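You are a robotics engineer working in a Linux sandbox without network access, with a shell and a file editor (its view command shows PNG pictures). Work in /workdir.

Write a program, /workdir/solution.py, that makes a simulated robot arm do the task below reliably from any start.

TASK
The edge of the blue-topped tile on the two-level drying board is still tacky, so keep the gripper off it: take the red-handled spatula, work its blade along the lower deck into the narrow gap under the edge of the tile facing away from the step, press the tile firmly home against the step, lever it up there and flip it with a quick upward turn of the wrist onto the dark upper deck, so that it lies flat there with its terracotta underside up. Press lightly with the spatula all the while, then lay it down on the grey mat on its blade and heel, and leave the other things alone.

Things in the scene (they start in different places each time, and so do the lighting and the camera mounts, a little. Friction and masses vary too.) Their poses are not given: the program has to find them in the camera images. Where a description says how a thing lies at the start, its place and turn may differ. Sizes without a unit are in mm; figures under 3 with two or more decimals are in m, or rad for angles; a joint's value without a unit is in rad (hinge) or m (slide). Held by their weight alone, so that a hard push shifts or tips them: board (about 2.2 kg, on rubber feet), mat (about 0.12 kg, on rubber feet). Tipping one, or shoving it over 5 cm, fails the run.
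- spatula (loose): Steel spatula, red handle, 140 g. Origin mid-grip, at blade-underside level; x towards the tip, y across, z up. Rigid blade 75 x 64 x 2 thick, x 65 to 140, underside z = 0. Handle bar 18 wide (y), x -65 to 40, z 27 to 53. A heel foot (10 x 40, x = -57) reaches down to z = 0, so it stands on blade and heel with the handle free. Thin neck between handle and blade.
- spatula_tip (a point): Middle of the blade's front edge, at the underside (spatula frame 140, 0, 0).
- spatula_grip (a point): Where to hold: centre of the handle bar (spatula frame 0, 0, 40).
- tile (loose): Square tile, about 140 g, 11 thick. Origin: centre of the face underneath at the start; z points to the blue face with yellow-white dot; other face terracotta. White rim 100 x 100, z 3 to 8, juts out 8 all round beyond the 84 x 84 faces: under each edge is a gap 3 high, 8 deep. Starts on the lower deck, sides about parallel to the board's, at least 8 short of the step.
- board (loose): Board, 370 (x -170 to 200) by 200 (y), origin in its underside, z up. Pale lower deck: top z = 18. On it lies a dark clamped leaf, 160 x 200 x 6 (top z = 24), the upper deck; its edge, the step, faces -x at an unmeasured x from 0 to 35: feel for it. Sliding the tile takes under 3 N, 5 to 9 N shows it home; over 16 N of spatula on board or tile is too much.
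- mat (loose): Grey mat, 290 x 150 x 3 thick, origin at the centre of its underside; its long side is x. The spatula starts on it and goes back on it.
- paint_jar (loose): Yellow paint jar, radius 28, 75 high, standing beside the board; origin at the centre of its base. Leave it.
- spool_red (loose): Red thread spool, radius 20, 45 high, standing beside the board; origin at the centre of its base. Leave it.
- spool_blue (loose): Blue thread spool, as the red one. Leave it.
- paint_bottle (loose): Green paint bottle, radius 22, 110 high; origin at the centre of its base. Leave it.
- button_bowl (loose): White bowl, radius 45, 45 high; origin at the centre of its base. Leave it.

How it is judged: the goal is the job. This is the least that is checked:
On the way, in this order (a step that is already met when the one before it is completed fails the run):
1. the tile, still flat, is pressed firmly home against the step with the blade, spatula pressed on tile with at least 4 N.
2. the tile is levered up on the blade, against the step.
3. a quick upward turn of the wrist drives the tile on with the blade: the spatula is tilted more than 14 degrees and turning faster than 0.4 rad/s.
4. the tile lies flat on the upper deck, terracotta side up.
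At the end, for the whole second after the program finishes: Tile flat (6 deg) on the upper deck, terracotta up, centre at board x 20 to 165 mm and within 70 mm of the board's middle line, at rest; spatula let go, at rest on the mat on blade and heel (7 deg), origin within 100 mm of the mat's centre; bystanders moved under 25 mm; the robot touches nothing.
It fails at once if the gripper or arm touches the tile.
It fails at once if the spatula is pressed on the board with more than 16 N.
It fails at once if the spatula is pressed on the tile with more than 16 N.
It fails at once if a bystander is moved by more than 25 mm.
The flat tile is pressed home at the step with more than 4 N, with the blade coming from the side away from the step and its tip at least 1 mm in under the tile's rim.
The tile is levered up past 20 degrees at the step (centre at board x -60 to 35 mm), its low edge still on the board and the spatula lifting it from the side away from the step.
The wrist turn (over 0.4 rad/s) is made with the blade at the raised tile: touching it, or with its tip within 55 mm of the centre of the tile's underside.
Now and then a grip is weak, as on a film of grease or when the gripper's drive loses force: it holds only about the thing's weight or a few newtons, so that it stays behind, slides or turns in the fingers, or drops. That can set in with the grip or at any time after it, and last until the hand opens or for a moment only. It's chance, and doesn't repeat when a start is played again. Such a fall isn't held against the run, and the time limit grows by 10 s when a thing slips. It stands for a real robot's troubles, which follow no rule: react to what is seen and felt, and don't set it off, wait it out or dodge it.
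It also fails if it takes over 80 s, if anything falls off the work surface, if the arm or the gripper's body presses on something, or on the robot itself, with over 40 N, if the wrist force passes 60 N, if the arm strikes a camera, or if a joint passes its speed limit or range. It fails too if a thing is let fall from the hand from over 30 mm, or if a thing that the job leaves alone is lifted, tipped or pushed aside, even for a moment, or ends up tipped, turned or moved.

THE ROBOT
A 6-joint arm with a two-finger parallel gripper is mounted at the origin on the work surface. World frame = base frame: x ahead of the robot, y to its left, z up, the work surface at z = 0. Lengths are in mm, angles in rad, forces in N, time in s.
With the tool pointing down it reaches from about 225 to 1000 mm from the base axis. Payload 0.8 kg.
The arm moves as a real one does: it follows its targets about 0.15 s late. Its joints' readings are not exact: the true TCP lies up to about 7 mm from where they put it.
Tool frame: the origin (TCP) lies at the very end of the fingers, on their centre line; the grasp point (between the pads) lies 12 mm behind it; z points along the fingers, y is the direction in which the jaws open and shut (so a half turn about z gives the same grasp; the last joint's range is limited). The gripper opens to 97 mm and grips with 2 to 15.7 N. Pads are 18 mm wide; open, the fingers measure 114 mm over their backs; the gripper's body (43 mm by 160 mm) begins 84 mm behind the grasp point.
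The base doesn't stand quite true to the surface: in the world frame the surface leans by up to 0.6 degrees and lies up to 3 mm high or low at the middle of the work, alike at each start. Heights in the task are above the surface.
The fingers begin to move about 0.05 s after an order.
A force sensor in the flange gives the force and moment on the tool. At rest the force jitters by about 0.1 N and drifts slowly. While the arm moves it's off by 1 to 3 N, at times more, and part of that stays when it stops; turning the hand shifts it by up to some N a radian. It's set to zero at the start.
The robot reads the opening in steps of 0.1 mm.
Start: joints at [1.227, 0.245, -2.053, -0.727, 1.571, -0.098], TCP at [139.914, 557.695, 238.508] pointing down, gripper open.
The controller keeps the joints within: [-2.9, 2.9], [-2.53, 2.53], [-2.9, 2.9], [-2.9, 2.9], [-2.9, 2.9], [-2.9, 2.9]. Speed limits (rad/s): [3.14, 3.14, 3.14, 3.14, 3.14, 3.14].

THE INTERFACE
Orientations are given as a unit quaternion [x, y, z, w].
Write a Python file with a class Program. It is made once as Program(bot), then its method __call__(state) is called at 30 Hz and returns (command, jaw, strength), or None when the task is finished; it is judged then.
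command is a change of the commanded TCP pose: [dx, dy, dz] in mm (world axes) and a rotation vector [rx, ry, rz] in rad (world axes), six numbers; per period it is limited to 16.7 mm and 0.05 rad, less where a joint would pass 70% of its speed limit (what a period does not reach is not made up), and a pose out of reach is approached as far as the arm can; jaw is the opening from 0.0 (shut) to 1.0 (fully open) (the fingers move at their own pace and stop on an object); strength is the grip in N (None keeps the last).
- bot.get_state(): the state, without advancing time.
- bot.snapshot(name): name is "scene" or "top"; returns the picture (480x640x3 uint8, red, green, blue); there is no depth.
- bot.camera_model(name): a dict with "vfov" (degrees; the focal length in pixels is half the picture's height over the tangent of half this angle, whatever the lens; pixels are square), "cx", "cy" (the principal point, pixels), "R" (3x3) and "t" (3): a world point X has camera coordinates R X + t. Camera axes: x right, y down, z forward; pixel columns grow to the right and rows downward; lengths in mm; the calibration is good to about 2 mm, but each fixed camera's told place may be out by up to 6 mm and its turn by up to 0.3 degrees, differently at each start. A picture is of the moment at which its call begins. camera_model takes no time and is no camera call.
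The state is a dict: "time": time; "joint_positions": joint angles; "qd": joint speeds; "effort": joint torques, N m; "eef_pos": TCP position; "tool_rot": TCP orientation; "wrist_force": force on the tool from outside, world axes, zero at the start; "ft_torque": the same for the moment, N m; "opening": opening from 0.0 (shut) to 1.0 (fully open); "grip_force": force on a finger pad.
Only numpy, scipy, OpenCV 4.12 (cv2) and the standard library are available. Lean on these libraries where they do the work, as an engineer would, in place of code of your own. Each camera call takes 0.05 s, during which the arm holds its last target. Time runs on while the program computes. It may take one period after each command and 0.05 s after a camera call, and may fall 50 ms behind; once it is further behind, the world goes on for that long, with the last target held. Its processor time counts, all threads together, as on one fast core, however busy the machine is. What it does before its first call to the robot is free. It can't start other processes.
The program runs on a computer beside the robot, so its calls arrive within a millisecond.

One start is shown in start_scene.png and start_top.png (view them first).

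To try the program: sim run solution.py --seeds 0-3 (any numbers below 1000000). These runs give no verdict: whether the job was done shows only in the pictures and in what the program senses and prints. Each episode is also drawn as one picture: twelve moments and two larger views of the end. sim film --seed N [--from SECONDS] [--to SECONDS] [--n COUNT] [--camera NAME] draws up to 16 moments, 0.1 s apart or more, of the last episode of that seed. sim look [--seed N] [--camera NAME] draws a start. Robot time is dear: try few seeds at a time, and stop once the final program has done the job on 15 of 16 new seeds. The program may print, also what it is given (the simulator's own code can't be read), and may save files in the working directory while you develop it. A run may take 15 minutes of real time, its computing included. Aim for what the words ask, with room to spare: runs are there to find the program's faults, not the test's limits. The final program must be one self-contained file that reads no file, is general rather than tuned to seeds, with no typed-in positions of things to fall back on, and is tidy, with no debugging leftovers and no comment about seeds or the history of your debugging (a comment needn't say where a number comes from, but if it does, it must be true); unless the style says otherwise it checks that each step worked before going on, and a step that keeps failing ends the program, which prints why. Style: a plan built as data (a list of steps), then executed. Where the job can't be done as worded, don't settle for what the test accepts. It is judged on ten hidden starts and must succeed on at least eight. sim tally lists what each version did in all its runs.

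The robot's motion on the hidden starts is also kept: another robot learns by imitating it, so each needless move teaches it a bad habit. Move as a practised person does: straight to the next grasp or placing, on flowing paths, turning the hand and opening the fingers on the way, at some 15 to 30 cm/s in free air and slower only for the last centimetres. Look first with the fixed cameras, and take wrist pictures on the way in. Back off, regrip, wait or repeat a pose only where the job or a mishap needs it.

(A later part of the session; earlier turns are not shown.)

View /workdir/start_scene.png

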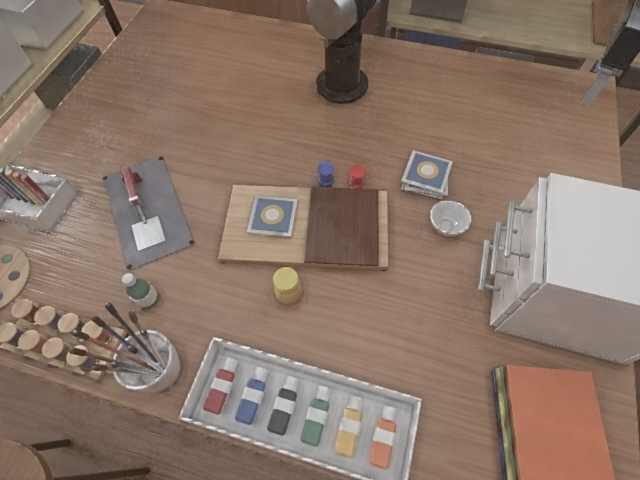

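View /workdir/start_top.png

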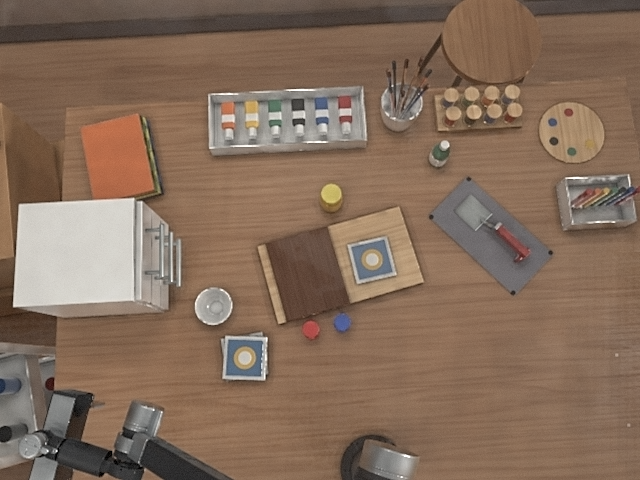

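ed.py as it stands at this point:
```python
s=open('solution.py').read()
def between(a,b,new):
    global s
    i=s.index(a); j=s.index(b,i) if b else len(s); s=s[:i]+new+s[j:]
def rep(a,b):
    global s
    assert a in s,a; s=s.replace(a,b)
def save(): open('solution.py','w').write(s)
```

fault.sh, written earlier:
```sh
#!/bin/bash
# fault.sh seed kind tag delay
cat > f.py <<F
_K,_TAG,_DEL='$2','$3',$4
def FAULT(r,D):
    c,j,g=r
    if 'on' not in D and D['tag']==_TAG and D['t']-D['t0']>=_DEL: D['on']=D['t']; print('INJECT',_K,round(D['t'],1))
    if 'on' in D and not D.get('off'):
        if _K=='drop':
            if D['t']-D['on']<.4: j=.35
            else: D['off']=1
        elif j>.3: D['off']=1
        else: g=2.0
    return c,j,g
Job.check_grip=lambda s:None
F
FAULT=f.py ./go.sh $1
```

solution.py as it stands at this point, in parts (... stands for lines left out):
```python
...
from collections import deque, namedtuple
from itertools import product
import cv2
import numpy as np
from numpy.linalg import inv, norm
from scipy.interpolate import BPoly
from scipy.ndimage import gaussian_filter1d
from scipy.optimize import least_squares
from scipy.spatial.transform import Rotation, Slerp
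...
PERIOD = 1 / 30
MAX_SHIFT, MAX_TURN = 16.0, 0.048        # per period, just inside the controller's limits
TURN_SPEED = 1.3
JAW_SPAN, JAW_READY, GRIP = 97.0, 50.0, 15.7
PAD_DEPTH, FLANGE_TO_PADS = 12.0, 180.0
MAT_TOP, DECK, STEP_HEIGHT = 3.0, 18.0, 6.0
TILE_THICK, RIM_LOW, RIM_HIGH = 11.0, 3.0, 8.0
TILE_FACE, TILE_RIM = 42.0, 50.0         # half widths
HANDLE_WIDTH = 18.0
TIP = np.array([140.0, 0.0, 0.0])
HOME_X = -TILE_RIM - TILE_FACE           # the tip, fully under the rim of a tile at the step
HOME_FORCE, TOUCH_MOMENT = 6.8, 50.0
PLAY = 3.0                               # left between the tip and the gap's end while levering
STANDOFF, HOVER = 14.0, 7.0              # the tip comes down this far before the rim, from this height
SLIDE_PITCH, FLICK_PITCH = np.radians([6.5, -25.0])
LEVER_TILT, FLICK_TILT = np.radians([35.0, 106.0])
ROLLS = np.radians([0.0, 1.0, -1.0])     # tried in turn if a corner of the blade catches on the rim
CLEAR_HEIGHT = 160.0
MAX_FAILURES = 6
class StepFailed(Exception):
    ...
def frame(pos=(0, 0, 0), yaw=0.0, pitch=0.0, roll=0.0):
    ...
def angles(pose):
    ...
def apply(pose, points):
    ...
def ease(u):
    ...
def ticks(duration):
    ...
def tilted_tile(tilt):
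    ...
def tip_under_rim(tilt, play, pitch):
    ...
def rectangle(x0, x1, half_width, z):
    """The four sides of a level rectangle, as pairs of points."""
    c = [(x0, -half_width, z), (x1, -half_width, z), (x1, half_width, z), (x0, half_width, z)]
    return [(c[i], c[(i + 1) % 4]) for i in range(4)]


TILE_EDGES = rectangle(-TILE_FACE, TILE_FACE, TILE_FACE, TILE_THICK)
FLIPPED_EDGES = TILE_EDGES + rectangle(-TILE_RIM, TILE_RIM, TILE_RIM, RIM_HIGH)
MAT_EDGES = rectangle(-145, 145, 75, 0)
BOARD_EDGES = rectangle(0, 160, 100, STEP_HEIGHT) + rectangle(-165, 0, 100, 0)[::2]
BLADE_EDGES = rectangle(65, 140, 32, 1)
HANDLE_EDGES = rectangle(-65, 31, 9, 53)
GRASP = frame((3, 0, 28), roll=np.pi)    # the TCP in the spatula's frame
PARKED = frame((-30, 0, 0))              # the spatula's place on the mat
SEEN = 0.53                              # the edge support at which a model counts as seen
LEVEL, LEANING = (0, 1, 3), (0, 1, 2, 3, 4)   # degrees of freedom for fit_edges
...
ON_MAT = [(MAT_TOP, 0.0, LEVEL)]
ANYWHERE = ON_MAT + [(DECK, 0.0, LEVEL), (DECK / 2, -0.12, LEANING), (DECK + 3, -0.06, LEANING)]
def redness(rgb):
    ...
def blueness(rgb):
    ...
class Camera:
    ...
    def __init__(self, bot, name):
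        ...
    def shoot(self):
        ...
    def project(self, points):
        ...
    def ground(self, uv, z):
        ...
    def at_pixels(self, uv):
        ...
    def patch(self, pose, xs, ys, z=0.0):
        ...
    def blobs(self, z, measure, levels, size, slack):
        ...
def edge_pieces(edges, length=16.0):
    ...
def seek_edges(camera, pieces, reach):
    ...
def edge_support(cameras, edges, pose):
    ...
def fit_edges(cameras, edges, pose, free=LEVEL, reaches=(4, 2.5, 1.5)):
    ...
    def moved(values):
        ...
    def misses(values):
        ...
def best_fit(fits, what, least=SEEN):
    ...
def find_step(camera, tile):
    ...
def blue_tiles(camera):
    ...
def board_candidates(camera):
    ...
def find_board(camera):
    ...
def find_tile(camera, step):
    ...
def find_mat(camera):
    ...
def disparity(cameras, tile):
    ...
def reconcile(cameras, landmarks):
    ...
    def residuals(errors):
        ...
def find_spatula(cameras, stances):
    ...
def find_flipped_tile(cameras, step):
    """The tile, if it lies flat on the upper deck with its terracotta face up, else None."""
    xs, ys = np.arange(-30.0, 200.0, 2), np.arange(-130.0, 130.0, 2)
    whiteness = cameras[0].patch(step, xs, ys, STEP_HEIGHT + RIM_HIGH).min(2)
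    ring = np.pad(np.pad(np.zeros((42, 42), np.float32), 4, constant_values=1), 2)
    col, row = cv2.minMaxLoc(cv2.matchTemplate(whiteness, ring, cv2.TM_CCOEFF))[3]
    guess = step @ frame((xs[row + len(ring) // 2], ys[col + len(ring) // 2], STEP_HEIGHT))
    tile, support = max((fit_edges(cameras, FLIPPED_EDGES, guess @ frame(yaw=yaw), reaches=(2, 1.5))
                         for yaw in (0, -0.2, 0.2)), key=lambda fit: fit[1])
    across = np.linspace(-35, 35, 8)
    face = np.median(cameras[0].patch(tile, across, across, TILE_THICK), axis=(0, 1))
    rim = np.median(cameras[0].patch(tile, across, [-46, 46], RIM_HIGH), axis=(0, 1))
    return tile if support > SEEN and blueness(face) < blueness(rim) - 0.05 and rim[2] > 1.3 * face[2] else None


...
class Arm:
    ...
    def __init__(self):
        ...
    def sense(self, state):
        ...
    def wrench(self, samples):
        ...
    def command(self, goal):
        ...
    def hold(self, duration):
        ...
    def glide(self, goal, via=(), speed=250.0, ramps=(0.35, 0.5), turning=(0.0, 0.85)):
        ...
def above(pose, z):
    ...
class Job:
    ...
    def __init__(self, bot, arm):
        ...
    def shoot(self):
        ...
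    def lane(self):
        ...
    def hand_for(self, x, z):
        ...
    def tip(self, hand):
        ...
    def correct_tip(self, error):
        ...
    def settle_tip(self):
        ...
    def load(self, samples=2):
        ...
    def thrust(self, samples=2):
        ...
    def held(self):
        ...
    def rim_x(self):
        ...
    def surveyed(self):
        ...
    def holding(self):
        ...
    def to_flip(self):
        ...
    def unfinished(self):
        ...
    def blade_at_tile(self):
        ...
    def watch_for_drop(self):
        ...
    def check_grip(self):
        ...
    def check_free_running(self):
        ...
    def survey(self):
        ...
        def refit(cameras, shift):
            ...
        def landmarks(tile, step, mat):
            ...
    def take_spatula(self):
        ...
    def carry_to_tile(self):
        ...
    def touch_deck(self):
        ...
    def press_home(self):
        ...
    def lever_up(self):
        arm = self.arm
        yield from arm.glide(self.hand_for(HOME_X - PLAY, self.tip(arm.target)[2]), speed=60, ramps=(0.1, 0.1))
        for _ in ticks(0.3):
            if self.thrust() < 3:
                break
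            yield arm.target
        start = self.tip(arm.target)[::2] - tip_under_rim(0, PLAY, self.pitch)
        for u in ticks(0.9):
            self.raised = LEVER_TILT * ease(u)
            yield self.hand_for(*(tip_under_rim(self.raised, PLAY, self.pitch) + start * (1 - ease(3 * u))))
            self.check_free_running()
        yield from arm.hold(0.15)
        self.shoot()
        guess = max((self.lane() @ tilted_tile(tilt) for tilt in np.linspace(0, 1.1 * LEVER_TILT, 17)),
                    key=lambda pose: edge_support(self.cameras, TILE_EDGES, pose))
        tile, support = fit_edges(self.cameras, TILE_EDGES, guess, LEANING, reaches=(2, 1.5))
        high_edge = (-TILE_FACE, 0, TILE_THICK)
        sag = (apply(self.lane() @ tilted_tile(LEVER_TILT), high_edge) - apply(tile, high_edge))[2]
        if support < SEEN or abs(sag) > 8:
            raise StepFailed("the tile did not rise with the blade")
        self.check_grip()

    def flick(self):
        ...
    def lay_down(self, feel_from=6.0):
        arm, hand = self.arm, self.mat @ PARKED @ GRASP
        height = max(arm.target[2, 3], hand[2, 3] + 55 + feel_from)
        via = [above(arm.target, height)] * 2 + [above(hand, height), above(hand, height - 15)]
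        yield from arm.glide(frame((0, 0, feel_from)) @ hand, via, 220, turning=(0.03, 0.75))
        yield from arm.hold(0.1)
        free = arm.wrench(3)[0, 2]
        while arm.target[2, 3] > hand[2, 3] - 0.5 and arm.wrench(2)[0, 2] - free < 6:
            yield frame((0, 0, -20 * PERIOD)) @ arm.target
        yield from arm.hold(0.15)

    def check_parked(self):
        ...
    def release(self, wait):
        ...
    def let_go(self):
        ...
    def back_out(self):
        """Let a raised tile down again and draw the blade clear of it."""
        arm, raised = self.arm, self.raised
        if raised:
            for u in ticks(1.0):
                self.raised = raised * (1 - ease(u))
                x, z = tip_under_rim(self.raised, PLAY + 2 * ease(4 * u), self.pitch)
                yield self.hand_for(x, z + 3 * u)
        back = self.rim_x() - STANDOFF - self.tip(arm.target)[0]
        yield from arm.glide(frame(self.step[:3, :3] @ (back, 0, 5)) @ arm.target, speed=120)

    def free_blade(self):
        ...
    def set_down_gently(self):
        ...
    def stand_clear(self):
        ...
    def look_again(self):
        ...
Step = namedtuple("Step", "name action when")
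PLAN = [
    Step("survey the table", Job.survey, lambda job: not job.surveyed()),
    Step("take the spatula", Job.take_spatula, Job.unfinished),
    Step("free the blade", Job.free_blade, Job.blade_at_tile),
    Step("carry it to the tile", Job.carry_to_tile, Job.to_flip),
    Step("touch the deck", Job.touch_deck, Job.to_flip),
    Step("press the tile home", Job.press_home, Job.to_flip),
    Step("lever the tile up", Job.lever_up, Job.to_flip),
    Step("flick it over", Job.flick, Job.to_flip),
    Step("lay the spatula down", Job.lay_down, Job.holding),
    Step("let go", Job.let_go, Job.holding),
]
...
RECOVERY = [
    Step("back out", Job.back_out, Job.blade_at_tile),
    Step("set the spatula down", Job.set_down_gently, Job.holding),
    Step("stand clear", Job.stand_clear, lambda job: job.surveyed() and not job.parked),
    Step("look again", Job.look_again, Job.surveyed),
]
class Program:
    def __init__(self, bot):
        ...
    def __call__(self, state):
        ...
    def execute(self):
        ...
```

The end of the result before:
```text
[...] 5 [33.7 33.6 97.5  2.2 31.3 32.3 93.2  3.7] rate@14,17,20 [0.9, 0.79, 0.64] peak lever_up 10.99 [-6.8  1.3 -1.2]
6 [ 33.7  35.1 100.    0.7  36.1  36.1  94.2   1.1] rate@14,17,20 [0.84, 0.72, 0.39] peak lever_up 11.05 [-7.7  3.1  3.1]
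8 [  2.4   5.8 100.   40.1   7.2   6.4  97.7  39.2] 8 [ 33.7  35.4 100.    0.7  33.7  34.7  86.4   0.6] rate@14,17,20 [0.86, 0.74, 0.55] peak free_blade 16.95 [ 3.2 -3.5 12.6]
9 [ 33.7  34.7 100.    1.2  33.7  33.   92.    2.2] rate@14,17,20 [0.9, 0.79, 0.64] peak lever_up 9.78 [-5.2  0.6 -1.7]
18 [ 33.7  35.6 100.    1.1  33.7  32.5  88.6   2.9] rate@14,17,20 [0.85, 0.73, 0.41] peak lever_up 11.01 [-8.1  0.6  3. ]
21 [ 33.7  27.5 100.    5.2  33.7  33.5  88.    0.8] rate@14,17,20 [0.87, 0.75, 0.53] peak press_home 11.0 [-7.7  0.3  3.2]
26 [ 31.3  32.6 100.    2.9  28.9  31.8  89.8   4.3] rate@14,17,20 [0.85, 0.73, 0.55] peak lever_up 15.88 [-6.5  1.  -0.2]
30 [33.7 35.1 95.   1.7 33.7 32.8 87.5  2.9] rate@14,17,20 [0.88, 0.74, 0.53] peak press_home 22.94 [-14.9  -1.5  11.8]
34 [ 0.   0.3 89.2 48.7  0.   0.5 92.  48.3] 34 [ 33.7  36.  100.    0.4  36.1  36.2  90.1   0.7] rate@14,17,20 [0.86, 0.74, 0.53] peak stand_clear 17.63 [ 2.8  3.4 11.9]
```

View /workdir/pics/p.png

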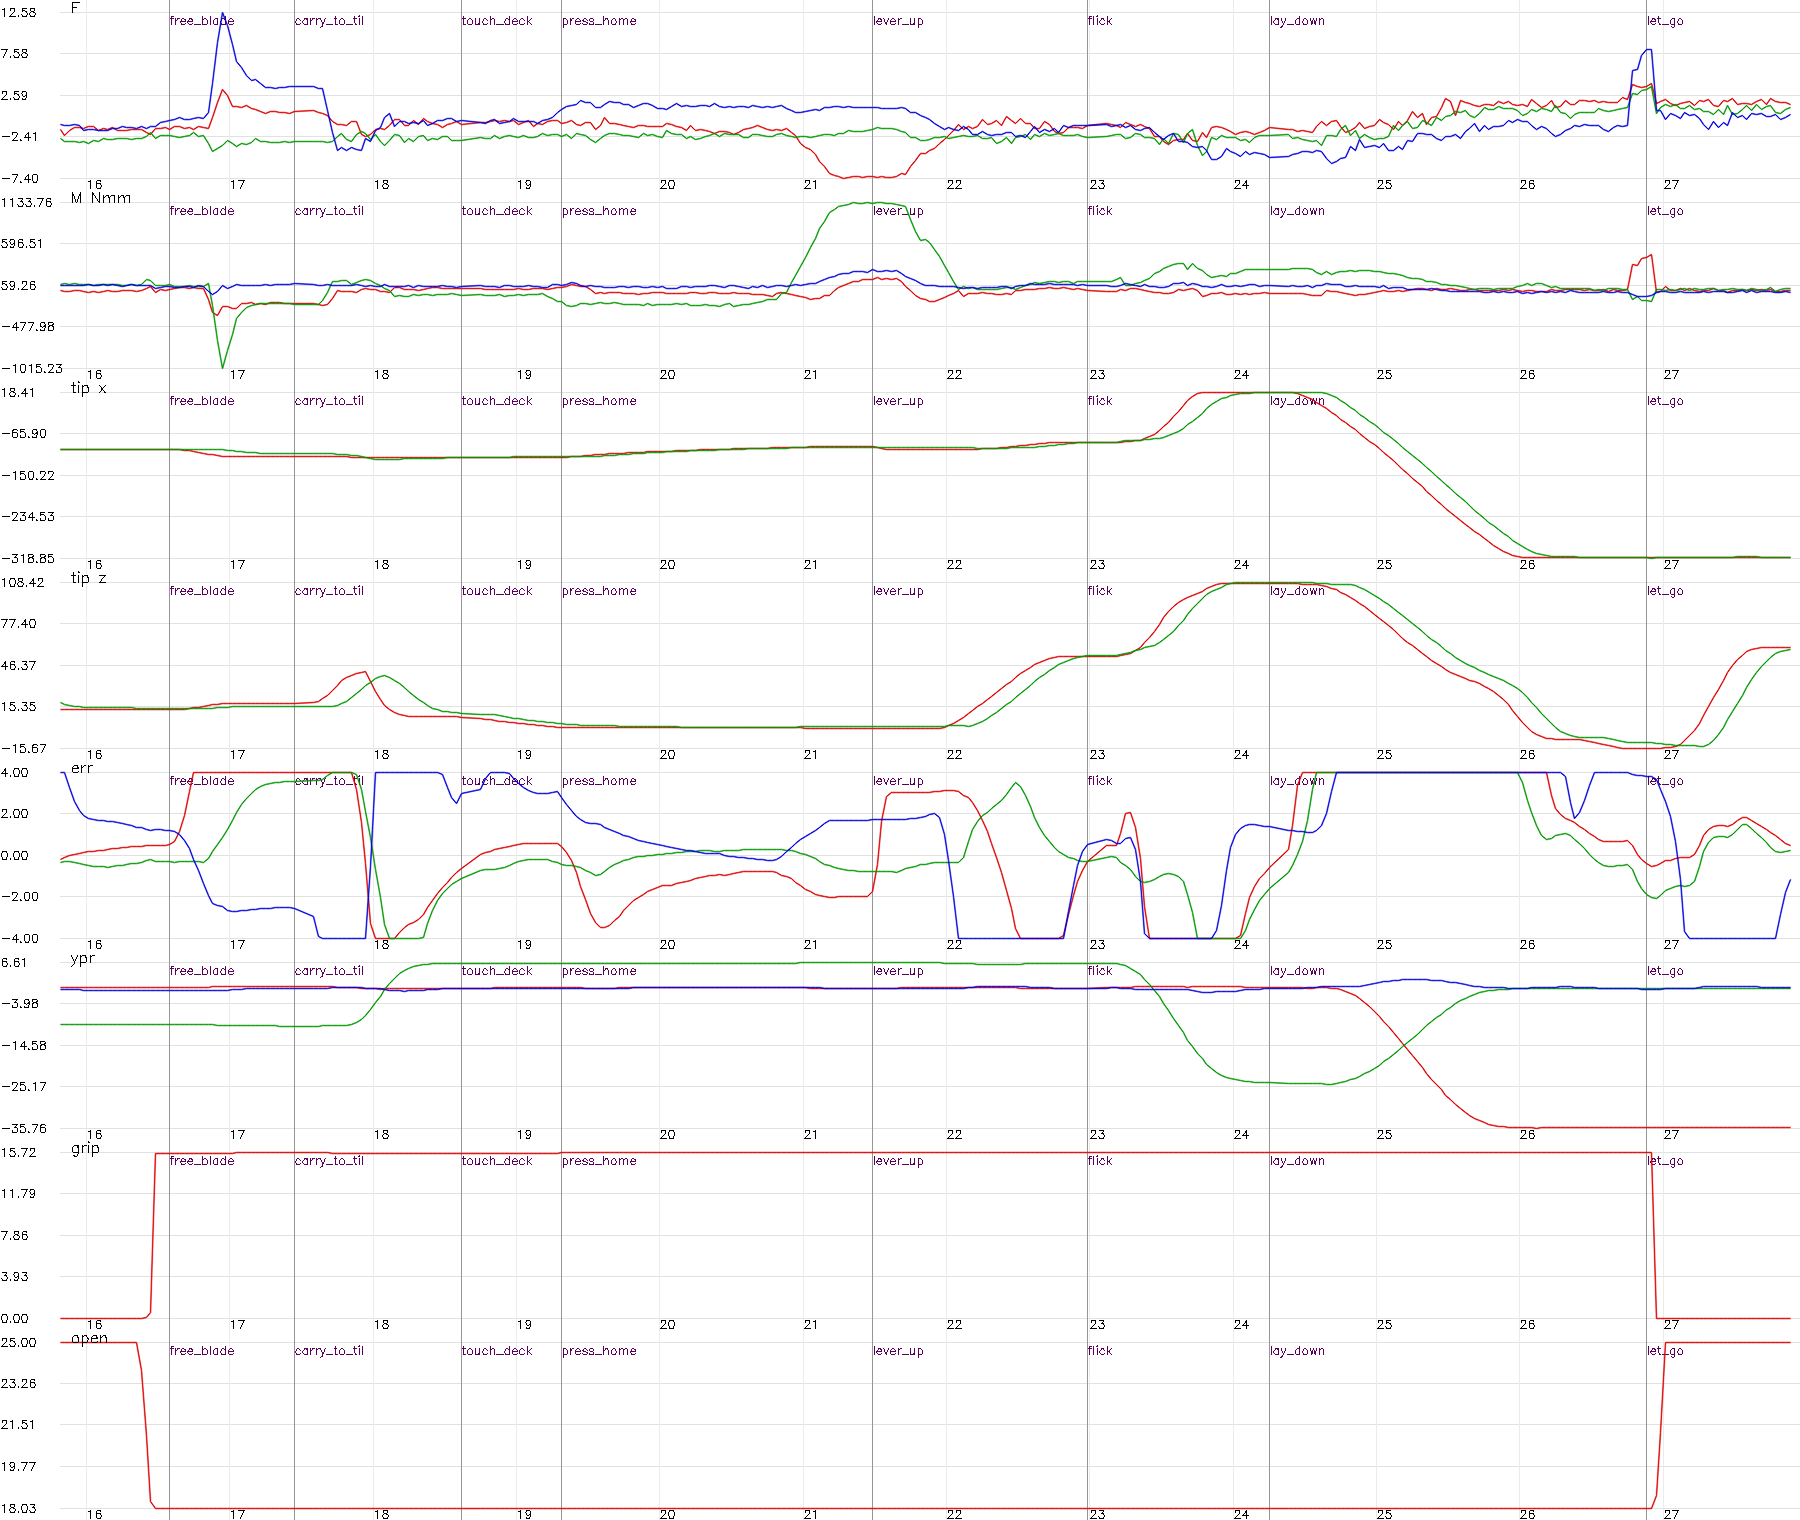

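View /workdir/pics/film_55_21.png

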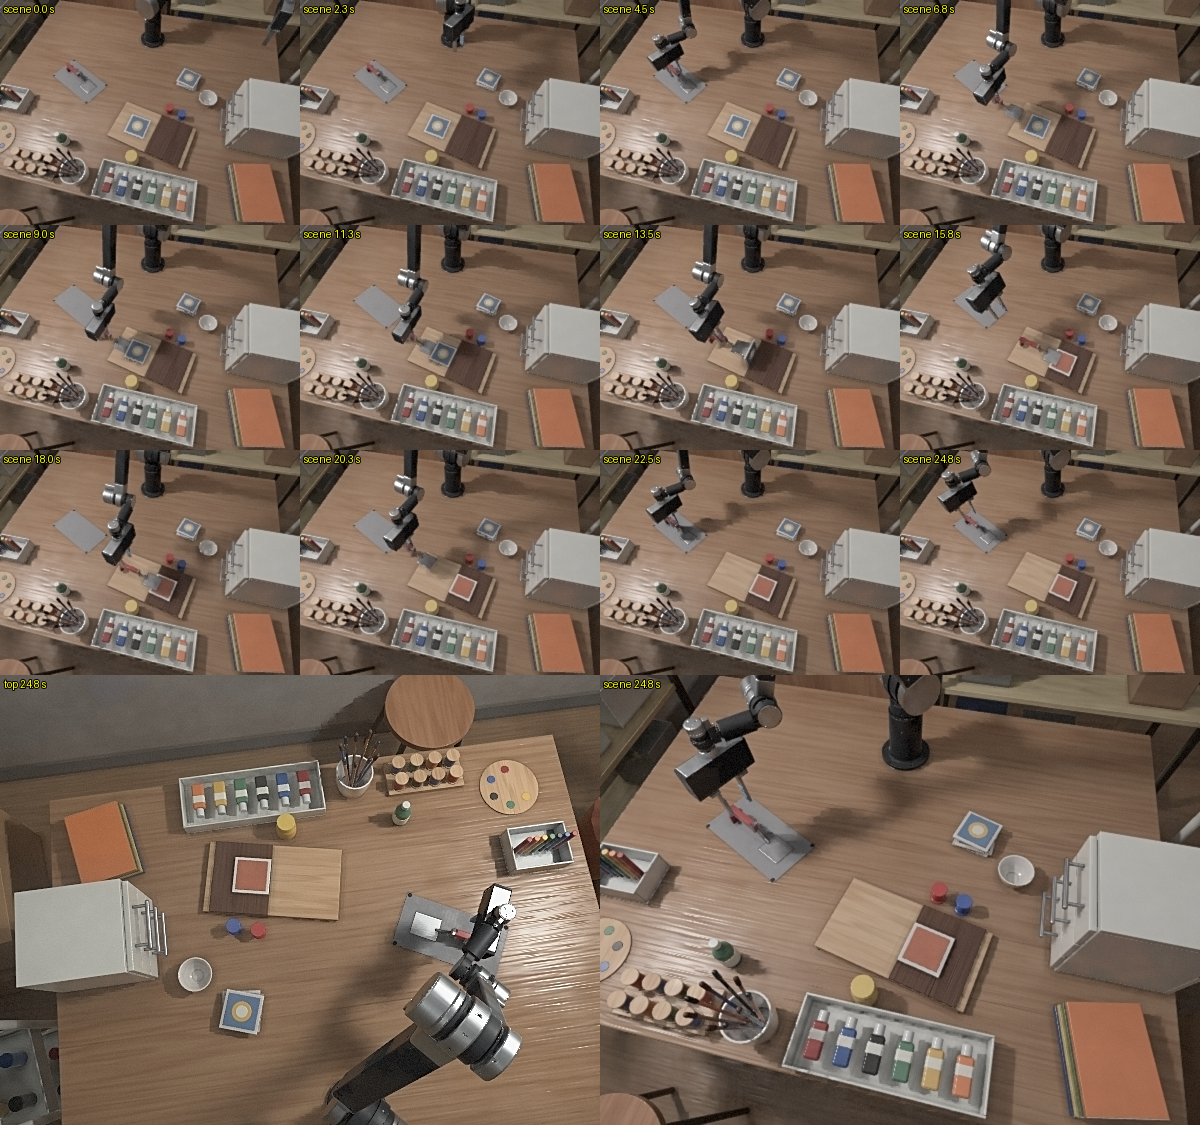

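```bash
cd /workdir; python3 - <<'E'
from ed import *
rep("FLIPPED_EDGES","RIMMED_EDGES")
rep("edge_support(self.cameras, TILE_EDGES, pose)","edge_support(self.cameras, RIMMED_EDGES, pose)")
rep("self.cameras, TILE_EDGES, guess, LEANING","self.cameras, RIMMED_EDGES, guess, LEANING")
rep("abs(sag) > 8","abs(sag) > 9")
rep('''        yield from arm.glide(frame(self.step[:3, :3] @ (back, 0, 5)) @ arm.target, speed=120)
''','''        goal = frame(self.step[:3, :3] @ (back, 0, 9)) @ arm.target
        yield from arm.glide(goal, [above(arm.target, goal[2, 3])] * 3, 100, ramps=(0.8, 0.4))
''')
rep('''        arm, hand = self.arm, self.mat @ PARKED @ GRASP
''','''        arm, hand = self.arm, self.mat @ PARKED @ self.grasp
        hand[:3, 3] = apply(self.mat @ PARKED, GRASP[:3, 3])
''')
rep("hand[2, 3] - 0.5 and arm.wrench(2)[0, 2] - free < 6","hand[2, 3] + 0.5 and arm.wrench(2)[0, 2] - free < 5")
rep("-20 * PERIOD","-17 * PERIOD")
rep('''                else:
                    return
''','''                else:
                    return
        if not self.job.unfinished():
            print("The tile lies terracotta side up on the upper deck and the spatula is back on the mat.")
''')
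save()
E
./fault.sh 11 weak press_home 0.8; ./fault.sh 35 weak flick 0.25; sed -n 1,45p solution.py; sed -n '/^def find_spatula/,$p' solution.py; awk 'length>120' solution.py; python3 -m pyflakes solution.py
```

```text
seed 11: ran (41.85 s, 0.28 s of it while the program computed)
  peaks (forces smoothed over 0.04 s; joint_speed as a share of its limit): {'wrist_N': 8.75, 'joint_speed': 0.32}
    0.3 survey open 97.0 grip 0.0 {}
    5.0 take_spatula open 18.0 grip 15.6 {}
    7.0 carry_to_tile open 18.0 grip 15.7 {'error': [-0.46, 6.28, 2.51], 'sup': 0.94}
    8.5 touch_deck open 18.0 grip 15.7 {'x': -130.61, 'z': -9.5}
    'touch the deck' failed: the deck was not felt under the blade
    12.3 set_down_gently open 49.6 grip 0.0 {}
    12.6 look_again open 50.0 grip 0.0 {'sp': array([-30.39,   3.03,   0.  ,   0.22,   0.  ,   0.  ])}
    13.8 take_spatula open 18.0 grip 15.6 {}
    15.8 carry_to_tile open 18.0 grip 15.6 {'error': [-0.06, 7.12, 2.41], 'sup': 0.96}
    16.8 touch_deck open 18.0 grip 15.6 {'x': -130.22, 'z': -3.32}
    INJECT weak 17.6
    22.2 press_home open 18.2 grip 2.0 {'x': -79.89, 'z': -5.82, 'F': 4.3, 'pitch': 6.5}
    'press the tile home' failed: the step was not felt
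    23.4 back_out open 18.0 grip 2.0 {}
    27.2 set_down_gently open 49.6 grip 0.0 {}
    27.4 look_again open 50.0 grip 0.0 {'sp': array([-45.74,   3.06,   0.  ,   0.21,   0.  ,   0.  ])}
    28.8 take_spatula open 18.0 grip 15.6 {}
    30.9 carry_to_tile open 18.0 grip 15.6 {'error': [-0.26, 6.98, 2.34], 'sup': 0.96}
    31.9 touch_deck open 18.0 grip 15.6 {'x': -114.95, 'z': -3.35}
    34.0 press_home open 18.0 grip 15.7 {'x': -92.97, 'z': -4.93, 'short': 1.3, 'F': 7.5, 'pitch': 4.6}
    35.3 lever_up open 18.0 grip 15.7 {'support': 0.88, 'sag': 2.72, 'tile': array([-46.95, -20.61,  24.82,   0.26,  32.38,   0.14])}
    36.5 flick open 18.0 grip 15.7 {'x': 20.85, 'z': 92.08, 'tile': array([ 49.92, -21.02,   6.  ,   0.29,   0.  ,   0.  ])}
    39.4 lay_down open 18.0 grip 15.7 {}
    40.4 let_go open 50.0 grip 0.0 {'sp': array([-29.99,   4.26,   0.  ,   0.11,   0.  ,   0.  ])}
    The tile lies terracotta side up on the upper deck and the spatula is back on the mat.
seed 11 drawn, picture: /workdir/pics/film_56_11.png
seed 35: ran (35.78 s, 0.28 s of it while the program computed)
  peaks (forces smoothed over 0.04 s; joint_speed as a share of its limit): {'wrist_N': 6.38, 'joint_speed': 0.35}
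    0.3 survey open 97.0 grip 0.0 {}
    4.9 take_spatula open 18.0 grip 15.6 {}
    7.3 carry_to_tile open 18.0 grip 15.7 {'error': [-0.33, -1.36, 1.44], 'sup': 0.95}
    8.7 touch_deck open 18.0 grip 15.7 {'x': -154.0, 'z': -9.67}
    'touch the deck' failed: the deck was not felt under the blade
    13.1 set_down_gently open 49.6 grip 0.0 {}
    13.3 look_again open 50.0 grip 0.0 {'sp': array([-30.19,  -2.38,   0.  ,   0.13,   0.  ,   0.  ])}
    14.6 take_spatula open 18.0 grip 15.6 {}
    17.1 carry_to_tile open 18.0 grip 15.6 {'error': [0.06, -1.89, 1.59], 'sup': 0.92}
    17.9 touch_deck open 18.0 grip 15.7 {'x': -153.75, 'z': -2.63}
    21.1 press_home open 18.0 grip 15.7 {'x': -92.47, 'z': -5.13, 'short': 1.44, 'F': 6.8, 'pitch': 4.9}
    22.6 lever_up open 18.0 grip 15.7 {'support': 0.92, 'sag': 2.99, 'tile': array([-47.33,   2.21,  24.94,   0.  ,  31.64,   0.  ])}
    INJECT weak 22.9
    24.3 flick open 20.4 grip 2.0 {'x': 20.85, 'z': 92.08}
    'flick it over' failed: the tile is not lying terracotta side up on the upper deck
    26.8 back_out open 20.1 grip 2.0 {}
    31.3 set_down_gently open 49.6 grip 0.0 {}
    'set the spatula down' failed: the blade lying flat where it was put is not seen
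    33.2 stand_clear open 50.0 grip 0.0 {}
    33.2 look_again open 50.0 grip 0.0 {'sp': array([-30.19,  -2.38,   0.  ,   0.13,   0.  ,   0.  ])}
    'look again' failed: the spatula standing on blade and heel is not seen
    33.5 stand_clear open 50.0 grip 0.0 {}
    33.5 look_again open 50.0 grip 0.0 {'sp': array([-30.19,  -2.38,   0.  ,   0.13,   0.  ,   0.  ])}
    'look again' failed: the spatula standing on blade and heel is not seen
    33.9 stand_clear open 50.0 grip 0.0 {}
    33.9 look_again open 50.0 grip 0.0 {'sp': array([-30.19,  -2.38,   0.  ,   0.13,   0.  ,   0.  ])}
    'look again' failed: the spatula standing on blade and heel is not seen
    Giving up after 6 failures.
    34.3 stand_clear open 50.0 grip 0.0 {}
    34.3 look_again open 50.0 grip 0.0 {'sp': array([-30.19,  -2.38,   0.  ,   0.13,   0.  ,   0.  ])}
    'look again' failed: the spatula standing on blade and heel is not seen
seed 35 drawn, picture: /workdir/pics/film_57_35.png
"""Flip the tile onto the board's upper deck with the spatula, then put the spatula back.

Lengths are in mm, forces in N, moments in N mm, angles in rad; poses are 4x4 matrices.
The step frame has its origin at the foot of the step, x towards the upper deck and z up.
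"""
from collections import deque, namedtuple
from itertools import product

import cv2
import numpy as np
from numpy.linalg import inv, norm
from scipy.interpolate import BPoly
from scipy.ndimage import gaussian_filter1d
from scipy.optimize import least_squares
from scipy.spatial.transform import Rotation, Slerp

cv2.setNumThreads(1)

PERIOD = 1 / 30
MAX_SHIFT, MAX_TURN = 16.0, 0.048        # per period, just inside the controller's limits
TURN_SPEED = 1.3
JAW_SPAN, JAW_READY, GRIP = 97.0, 50.0, 15.7
PAD_DEPTH, FLANGE_TO_PADS = 12.0, 180.0

MAT_TOP, DECK, STEP_HEIGHT = 3.0, 18.0, 6.0
TILE_THICK, RIM_LOW, RIM_HIGH = 11.0, 3.0, 8.0
TILE_FACE, TILE_RIM = 42.0, 50.0         # half widths
HANDLE_WIDTH = 18.0
TIP = np.array([140.0, 0.0, 0.0])

HOME_X = -TILE_RIM - TILE_FACE           # the tip, fully under the rim of a tile at the step
HOME_FORCE, TOUCH_MOMENT = 6.8, 50.0
PLAY = 3.0                               # left between the tip and the gap's end while levering
STANDOFF, HOVER = 14.0, 7.0              # the tip comes down this far before the rim, from this height
SLIDE_PITCH, FLICK_PITCH = np.radians([6.5, -25.0])
LEVER_TILT, FLICK_TILT = np.radians([35.0, 106.0])
ROLLS = np.radians([0.0, 1.0, -1.0])     # tried in turn if a corner of the blade catches on the rim
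CLEAR_HEIGHT = 160.0
MAX_FAILURES = 6


class StepFailed(Exception):
    """A step did not have the effect it should have."""


def find_spatula(cameras, stances):
    """The spatula, right way up in one of these stances."""
    top, fits = cameras[0], []
    for floor, pitch, free in stances:
        blobs = top.blobs(floor + 45, redness, (0.06, 0.09, 0.14), (100, 30), 22)[:4]
        tries = [*product(blobs, [0.0]), *product(blobs[:1], (-0.08, 0.08))]
        for (blob, skew), turn in product(tries, (0, np.pi)):
            guess = blob @ frame(yaw=turn + skew, pitch=pitch) @ frame((19, 0, -45))
            guess, _ = fit_edges([top], HANDLE_EDGES, guess, (0, 1), reaches=(3,))
            pose, support = fit_edges(cameras, HANDLE_EDGES + BLADE_EDGES, guess, free, reaches=(6, 3, 1.5))
            fits.append((pose, support - 0.04 * (len(free) - len(LEVEL))))
            if fits[-1][1] > 0.8:
                return pose
    return best_fit(fits, "the spatula standing on blade and heel")


def find_flipped_tile(cameras, step):
    """The tile, if it lies flat on the upper deck with its terracotta face up, else None."""
    xs, ys = np.arange(-30.0, 200.0, 2), np.arange(-130.0, 130.0, 2)
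    whiteness = cameras[0].patch(step, xs, ys, STEP_HEIGHT + RIM_HIGH).min(2)
    ring = np.pad(np.pad(np.zeros((42, 42), np.float32), 4, constant_values=1), 2)
    col, row = cv2.minMaxLoc(cv2.matchTemplate(whiteness, ring, cv2.TM_CCOEFF))[3]
    guess = step @ frame((xs[row + len(ring) // 2], ys[col + len(ring) // 2], STEP_HEIGHT))
    tile, support = max((fit_edges(cameras, RIMMED_EDGES, guess @ frame(yaw=yaw), reaches=(2, 1.5))
                         for yaw in (0, -0.2, 0.2)), key=lambda fit: fit[1])
    across = np.linspace(-35, 35, 8)
    face = np.median(cameras[0].patch(tile, across, across, TILE_THICK), axis=(0, 1))
    rim = np.median(cameras[0].patch(tile, across, [-46, 46], RIM_HIGH), axis=(0, 1))
    return tile if support > SEEN and blueness(face) < blueness(rim) - 0.05 and rim[2] > 1.3 * face[2] else None


# ---------------------------------------------------------------- arm
class Arm:
    """What the arm senses, and its motions: generators that yield one target pose per period."""

    def __init__(self):
        self.pose = self.target = None
        self.opening = self.jaw = JAW_SPAN
        self.grip_force = 0.0
        self.wrenches = deque(maxlen=10)

    def sense(self, state):
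        self.pose = frame(state["eef_pos"])
        self.pose[:3, :3] = Rotation.from_quat(state["tool_rot"]).as_matrix()
        self.opening, self.grip_force = state["opening"] * JAW_SPAN, state["grip_force"]
        self.wrenches.append([state["wrist_force"], 1000 * np.asarray(state["ft_torque"])])
        if self.target is None:
            self.target = self.pose

    def wrench(self, samples):
        """Force and moment (two rows), averaged over the latest samples."""
        return np.mean(list(self.wrenches)[-samples:], axis=0)

    def command(self, goal):
        shift = goal[:3, 3] - self.target[:3, 3]
        turn = Rotation.from_matrix(goal[:3, :3] @ self.target[:3, :3].T).as_rotvec()
        share = 1 / max(1.0, norm(shift) / MAX_SHIFT, norm(turn) / MAX_TURN)
        target = frame(self.target[:3, 3] + share * shift)
        target[:3, :3] = Rotation.from_rotvec(share * turn).as_matrix() @ self.target[:3, :3]
        self.target = target
        return share * np.r_[shift, turn], self.jaw / JAW_SPAN, GRIP

    def hold(self, duration):
        for _ in ticks(duration):
            yield self.target

    def glide(self, goal, via=(), speed=250.0, ramps=(0.35, 0.5), turning=(0.0, 0.85)):
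        """One Bezier curve to the goal, turning the hand over the given part of the way."""
        points = np.array([self.target[:3, 3], *via, goal[:3, 3]])
        curve, knots = BPoly(points[:, None], [0, 1]), np.linspace(0, 1, 200)
        length = np.r_[0, np.cumsum(norm(np.diff(curve(knots), axis=0), axis=1) + 1e-9)]
        turn = Slerp([0, 1], Rotation.from_matrix([self.target[:3, :3], goal[:3, :3]]))
        turn_time = 1.5 * (turn(1) * turn(0).inv()).magnitude() / (turning[1] - turning[0]) / TURN_SPEED
        duration = max(length[-1] / speed, turn_time) + sum(ramps) / 2
        time = ticks(duration) * duration - PERIOD / 2
        pace = ease(time / ramps[0]) * ease((duration - time) / ramps[1])
        for done in np.cumsum(pace) / pace.sum():
            pose = frame(curve(np.interp(done * length[-1], length, knots)))
            pose[:3, :3] = turn(ease((done - turning[0]) / (turning[1] - turning[0]))).as_matrix()
            yield pose


def above(pose, z):
    return np.r_[pose[:2, 3], z]


# ---------------------------------------------------------------- the job's steps
class Job:
    """What is known of the scene, and the steps. Each raises StepFailed unless it worked."""

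    def __init__(self, bot, arm):
        self.arm = arm
        self.cameras = [Camera(bot, "top"), Camera(bot, "scene")]
        self.tile = self.step = self.mat = self.spatula = None
        self.grasp = None          # the TCP in the spatula's frame while it is held
        self.unloaded = None       # the wrench with the blade touching nothing
        self.pitch = SLIDE_PITCH   # of the blade at the tile
        self.rolls = deque(ROLLS)  # the first is in use
        self.raised = 0.0          # the tilt of the tile while it rests on the blade
        self.flipped = self.parked = False

    def shoot(self):
        for camera in self.cameras:
            camera.shoot()

    def lane(self):
        """The step frame, moved along the step to the tile's centre line."""
        return self.step @ frame((0, (inv(self.step) @ self.tile)[1, 3], 0))

    def hand_for(self, x, z):
        """The TCP pose that puts the tip at x, z in the lane."""
        return self.lane() @ frame((x, 0, z), 0, self.pitch, self.rolls[0]) @ frame(-TIP) @ self.grasp

    def tip(self, hand):
        """Where in the lane this TCP pose puts the tip."""
        return apply(inv(self.lane()) @ hand @ inv(self.grasp), TIP)

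    def correct_tip(self, error):
        """Take note that the tip is this far (lane axes) from where it was thought to be."""
        to_spatula = self.grasp @ inv(self.arm.pose) @ self.lane()
        self.grasp = frame(-to_spatula[:3, :3] @ error) @ self.grasp

    def settle_tip(self):
        """Take note that the tip is on the deck: the handle has turned between the pads to let it be."""
        pads = frame(apply(self.grasp, (0, 0, -PAD_DEPTH)))
        turn = self.tip(self.arm.pose)[2] / (TIP[0] - pads[0, 3])
        self.grasp = pads @ frame(pitch=-turn) @ inv(pads) @ self.grasp
        self.pitch += turn

    def load(self, samples=2):
        """Force and moment on the blade, in lane axes."""
        return (self.arm.wrench(samples) - self.unloaded) @ self.step[:3, :3]

    def thrust(self, samples=2):
        """How hard the blade pushes ahead. The moment drifts less than the force and counts more."""
        force, moment = self.load(samples)
        return -0.3 * force[0] + 0.7 * moment[1] / FLANGE_TO_PADS

    def held(self):
        """The spatula's pose, going by the hand's."""
        return self.arm.pose @ inv(self.grasp)

    def rim_x(self):
        """Where in the lane the blade would first meet the tile's rim."""
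        return apply(inv(self.lane()) @ self.tile, [(-TILE_RIM, -32, 0), (-TILE_RIM, 32, 0)])[:, 0].min()

    def surveyed(self):
        return self.spatula is not None

    def holding(self):
        return self.grasp is not None

    def to_flip(self):
        return not self.flipped

    def unfinished(self):
        return not (self.flipped and self.parked)

    def blade_at_tile(self):
        if self.flipped or not self.holding():
            return False
        x, y, _ = self.tip(self.arm.target)
        return self.rim_x() - 3 < x < 40 and abs(y) < TILE_RIM + 32

    def watch_for_drop(self):
        if self.holding() and self.arm.opening < HANDLE_WIDTH - 5:
            self.grasp = None
            raise StepFailed("the spatula slipped out of the fingers")

    def check_grip(self):
        if self.arm.grip_force < GRIP / 2:
            raise StepFailed("the grip has lost its force")

    def check_free_running(self):
        if self.thrust() > 9:
            raise StepFailed("the blade is jamming")

    def survey(self):
        self.shoot()
        top, scene = self.cameras
        step = find_board(top)
        tile = find_tile(top, step)
        models = [(TILE_EDGES, tile, (2, 1.5)), (BOARD_EDGES, step, (3, 1.5)),
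                  (MAT_EDGES, find_mat(top), (5, 3, 1.5))]
        apart = disparity(self.cameras, tile)

        def refit(cameras, shift):
            return [fit_edges(cameras, edges, frame(shift) @ pose, reaches=reaches)[0]
                    for edges, pose, reaches in models]

        def landmarks(tile, step, mat):
            return np.r_[apply(tile, [(0, -20, TILE_THICK), (0, 20, TILE_THICK)]),
                         apply(step, [(0, 0, STEP_HEIGHT)]), apply(mat, [(-100, 0, 0), (100, 0, 0)])]

        reconcile(self.cameras, [landmarks(*(pose for _, pose, _ in models)), landmarks(*refit([scene], apart))])
        self.tile, self.step, self.mat = refit(self.cameras, apart / 2)
        self.spatula = find_spatula(self.cameras, ON_MAT)
        if self.mat[:3, 0] @ self.spatula[:3, 0] < 0:
            self.mat = self.mat @ frame(yaw=np.pi)
        yield self.arm.target

    def take_spatula(self):
        arm, hand = self.arm, self.spatula @ GRASP
        if abs(apply(inv(self.tile), hand[:3, 3])[:2]).max() < TILE_RIM + 30:
            raise StepFailed("the handle lies too near the tile to be gripped")
        arm.jaw = JAW_READY
        height = max(arm.target[2, 3] - 60, hand[2, 3] + 70)
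        astride = norm(hand[:3, 3] - arm.target[:3, 3]) < 20
        via = [] if astride else [above(hand, height), above(hand, hand[2, 3] + 60)]
        yield from arm.glide(hand, via, 290, ramps=(0.4, 0.8))
        yield from arm.hold(0.1)
        for u in ticks(0.6):
            arm.jaw = JAW_READY * (1 - u)
            yield hand
        if abs(arm.opening - HANDLE_WIDTH) > 3:
            raise StepFailed(f"the fingers closed to {arm.opening:.0f} mm, not on the handle")
        self.grasp, self.parked = inv(self.spatula) @ arm.pose, False
        self.pitch, self.raised = SLIDE_PITCH, 0.0

    def carry_to_tile(self):
        arm, hand = self.arm, self.hand_for(self.rim_x() - STANDOFF, HOVER)
        height = hand[2, 3] + 32
        via = [above(arm.target, height - 15), above(arm.target, height), above(hand, height)]
        yield from arm.glide(hand, via, 200, turning=(0.12, 0.95))
        yield from arm.hold(0.25)
        self.shoot()
        # A handle that sits askew between the pads holds the fingers a little further apart.
        skews = (0,) if arm.opening < HANDLE_WIDTH + 0.4 else (0, -0.07, 0.07)
        fits = [fit_edges(self.cameras, BLADE_EDGES, self.held() @ frame(yaw=skew), (0, 1, 2, 3), (6, 3, 1.5))
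                for skew in skews]
        error = apply(inv(self.lane()) @ best_fit(fits, "the blade in front of the tile"), TIP) - self.tip(arm.pose)
        if np.any(abs(error) > (10, 20, 9)):
            raise StepFailed("the spatula has shifted in the fingers")
        self.check_grip()
        self.correct_tip(error * (1, 0, 1))

    def touch_deck(self):
        """Lower the tip until the deck pushes it up, which shows in the wrist's pitching moment."""
        x, _, z = self.tip(self.arm.target)
        self.unloaded = self.arm.wrench(3)
        while z > -2.5 or self.load(4)[1, 1] > -TOUCH_MOMENT:
            if self.tip(self.arm.pose)[2] > 4:
                self.unloaded = self.arm.wrench(10)
            z -= np.interp(z, (1, 5), (11, 22)) * PERIOD
            if z < -9.5:
                raise StepFailed("the deck was not felt under the blade")
            yield self.hand_for(x, z)

    def press_home(self):
        """Slide the blade ahead, keeping its tip on the deck, until it is firmly stopped."""
        arm = self.arm
        x, _, z = self.tip(arm.target)
        speed, lowest, floor = 0.0, np.inf, np.clip(-7.0, z - 2.5, z)
        while self.thrust() < HOME_FORCE - 0.7:
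            allowed = np.interp(x - HOME_X, (-24, -13, -5), (40, 14, 8))
            speed = min(speed + 4, allowed * np.clip((HOME_FORCE - self.thrust()) / 5, 0.25, 1))
            x += speed * PERIOD
            if x > HOME_X + 12:
                raise StepFailed("the step was not felt")
            # The handle gives in the fingers when the arm dips, so the arm must not rise again.
            height = self.tip(arm.pose)[2]
            lowest = min(lowest, height)
            z = max(floor, z - 0.2 * (height - lowest))
            yield self.hand_for(x, z)
        yield from arm.hold(0.25)
        self.settle_tip()
        short = HOME_X - self.tip(arm.pose)[0]
        if short > 5:
            self.rolls.rotate()
            raise StepFailed("the blade caught on the tile's rim")
        if short < -5 or self.thrust(4) < 5:
            raise StepFailed("the spatula gave way in the fingers")
        self.check_grip()
        self.correct_tip((short, 0, 0))

    def lever_up(self):
        arm = self.arm
        yield from arm.glide(self.hand_for(HOME_X - PLAY, self.tip(arm.target)[2]), speed=60, ramps=(0.1, 0.1))
        for _ in ticks(0.3):
            if self.thrust() < 3:
                break
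            yield arm.target
        start = self.tip(arm.target)[::2] - tip_under_rim(0, PLAY, self.pitch)
        for u in ticks(0.9):
            self.raised = LEVER_TILT * ease(u)
            yield self.hand_for(*(tip_under_rim(self.raised, PLAY, self.pitch) + start * (1 - ease(3 * u))))
            self.check_free_running()
        yield from arm.hold(0.15)
        self.shoot()
        guess = max((self.lane() @ tilted_tile(tilt) for tilt in np.linspace(0, 1.1 * LEVER_TILT, 17)),
                    key=lambda pose: edge_support(self.cameras, RIMMED_EDGES, pose))
        tile, support = fit_edges(self.cameras, RIMMED_EDGES, guess, LEANING, reaches=(2, 1.5))
        high_edge = (-TILE_FACE, 0, TILE_THICK)
        sag = (apply(self.lane() @ tilted_tile(LEVER_TILT), high_edge) - apply(tile, high_edge))[2]
        if support < SEEN or abs(sag) > 9:
            raise StepFailed("the tile did not rise with the blade")
        self.check_grip()

    def flick(self):
        """The wrist's turn leads, so that the blade is still driving the tile once it points upward."""
        start, self.raised = self.pitch, 0.0
        for u in 1.15 * ticks(0.85):
            self.pitch = start + (FLICK_PITCH - start) * ease(u)
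            tilt = LEVER_TILT + (FLICK_TILT - LEVER_TILT) * ease(u) ** 2.5
            x, z = tip_under_rim(tilt, PLAY + ease(2 * u), self.pitch)
            yield self.hand_for(x, z + 16 * ease((u - 0.7) / 0.45))
            self.check_free_running()
        for _ in range(2):
            yield from self.arm.hold(0.3)
            self.shoot()
            tile = find_flipped_tile(self.cameras, self.step)
            if tile is not None:
                self.tile, self.flipped = tile, True
                return
        raise StepFailed("the tile is not lying terracotta side up on the upper deck")

    def lay_down(self, feel_from=6.0):
        arm, hand = self.arm, self.mat @ PARKED @ self.grasp
        hand[:3, 3] = apply(self.mat @ PARKED, GRASP[:3, 3])
        height = max(arm.target[2, 3], hand[2, 3] + 55 + feel_from)
        via = [above(arm.target, height)] * 2 + [above(hand, height), above(hand, height - 15)]
        yield from arm.glide(frame((0, 0, feel_from)) @ hand, via, 220, turning=(0.03, 0.75))
        yield from arm.hold(0.1)
        free = arm.wrench(3)[0, 2]
        while arm.target[2, 3] > hand[2, 3] + 0.5 and arm.wrench(2)[0, 2] - free < 5:
            yield frame((0, 0, -17 * PERIOD)) @ arm.target
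        yield from arm.hold(0.15)

    def check_parked(self):
        self.shoot()
        fits = [fit_edges(self.cameras, BLADE_EDGES, self.mat @ PARKED @ frame((0, y, 0)), reaches=(6, 3, 1.5))
                for y in (-6, 6)]
        self.spatula, self.parked = best_fit(fits, "the blade lying flat where it was put"), True

    def release(self, wait):
        self.grasp, self.arm.jaw = None, JAW_READY
        yield from self.arm.hold(wait)

    def let_go(self):
        yield from self.release(0.15)
        yield from self.arm.glide(frame((0, 0, 75)) @ self.arm.target, speed=200, ramps=(0.35, 0.35))
        yield from self.arm.hold(0.15)
        self.check_parked()

    def back_out(self):
        """Let a raised tile down again and draw the blade clear of it."""
        arm, raised = self.arm, self.raised
        if raised:
            for u in ticks(1.0):
                self.raised = raised * (1 - ease(u))
                x, z = tip_under_rim(self.raised, PLAY + 2 * ease(4 * u), self.pitch)
                yield self.hand_for(x, z + 3 * u)
        back = self.rim_x() - STANDOFF - self.tip(arm.target)[0]
        goal = frame(self.step[:3, :3] @ (back, 0, 9)) @ arm.target
        yield from arm.glide(goal, [above(arm.target, goal[2, 3])] * 3, 100, ramps=(0.8, 0.4))

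    def free_blade(self):
        yield from self.back_out()
        yield from self.arm.hold(0.3)
        self.shoot()
        self.tile = find_tile(self.cameras[0], self.step)

    def set_down_gently(self):
        yield from self.lay_down(feel_from=25.0)
        yield from self.release(0.4)
        self.check_parked()

    def stand_clear(self):
        """Open the hand and raise it behind the spatula, out of the cameras' way."""
        arm = self.arm
        yield from self.release(0.25)
        if arm.target[2, 3] < CLEAR_HEIGHT - 1:
            clear = frame(above(arm.target, CLEAR_HEIGHT), angles(arm.target)[0]) @ frame((-110, 0, 0), roll=np.pi)
            yield from arm.glide(clear, [above(arm.target, CLEAR_HEIGHT)] * 2, turning=(0.3, 1.0))
            yield from arm.hold(0.2)

    def look_again(self):
        self.shoot()
        tile = find_flipped_tile(self.cameras, self.step)
        if tile is not None:
            self.tile, self.flipped = tile, True
        elif not self.flipped:
            self.tile = find_tile(self.cameras[0], self.step)
        if not self.parked:
            self.spatula = find_spatula(self.cameras, ANYWHERE)
            feet = apply(inv(self.mat) @ self.spatula, [(140, -32, 0), (140, 32, 0), (-62, -20, 0), (-62, 20, 0)])
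            self.parked = bool(np.all(abs(feet) < (145, 75, 6)))
        yield self.arm.target


# ---------------------------------------------------------------- the plan
Step = namedtuple("Step", "name action when")

PLAN = [
    Step("survey the table", Job.survey, lambda job: not job.surveyed()),
    Step("take the spatula", Job.take_spatula, Job.unfinished),
    Step("free the blade", Job.free_blade, Job.blade_at_tile),
    Step("carry it to the tile", Job.carry_to_tile, Job.to_flip),
    Step("touch the deck", Job.touch_deck, Job.to_flip),
    Step("press the tile home", Job.press_home, Job.to_flip),
    Step("lever the tile up", Job.lever_up, Job.to_flip),
    Step("flick it over", Job.flick, Job.to_flip),
    Step("lay the spatula down", Job.lay_down, Job.holding),
    Step("let go", Job.let_go, Job.holding),
]

# After a failed step these come first, and then whatever is left to do of the plan.
RECOVERY = [
    Step("back out", Job.back_out, Job.blade_at_tile),
    Step("set the spatula down", Job.set_down_gently, Job.holding),
    Step("stand clear", Job.stand_clear, lambda job: job.surveyed() and not job.parked),
    Step("look again", Job.look_again, Job.surveyed),
]


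class Program:
    def __init__(self, bot):
        self.arm = Arm()
        self.job = Job(bot, self.arm)
        self.targets = self.execute()

    def __call__(self, state):
        self.arm.sense(state)
        target = next(self.targets, None)
        return None if target is None else self.arm.command(target)

    def execute(self):
        steps, failures = deque(PLAN), 0
        while steps:
            step = steps.popleft()
            if not step.when(self.job):
                continue
            try:
                for target in step.action(self.job):
                    yield target
                    self.job.watch_for_drop()
            except StepFailed as why:
                print(f"'{step.name}' failed: {why}")
                self.job.parked = False
                failures += 1
                if failures < MAX_FAILURES:
                    steps = deque(RECOVERY + PLAN)
                elif failures == MAX_FAILURES:
                    print(f"Giving up after {failures} failures.")
                    steps = deque(RECOVERY)
                else:
                    return
        if not self.job.unfinished():
            print("The tile lies terracotta side up on the upper deck and the spatula is back on the mat.")
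```

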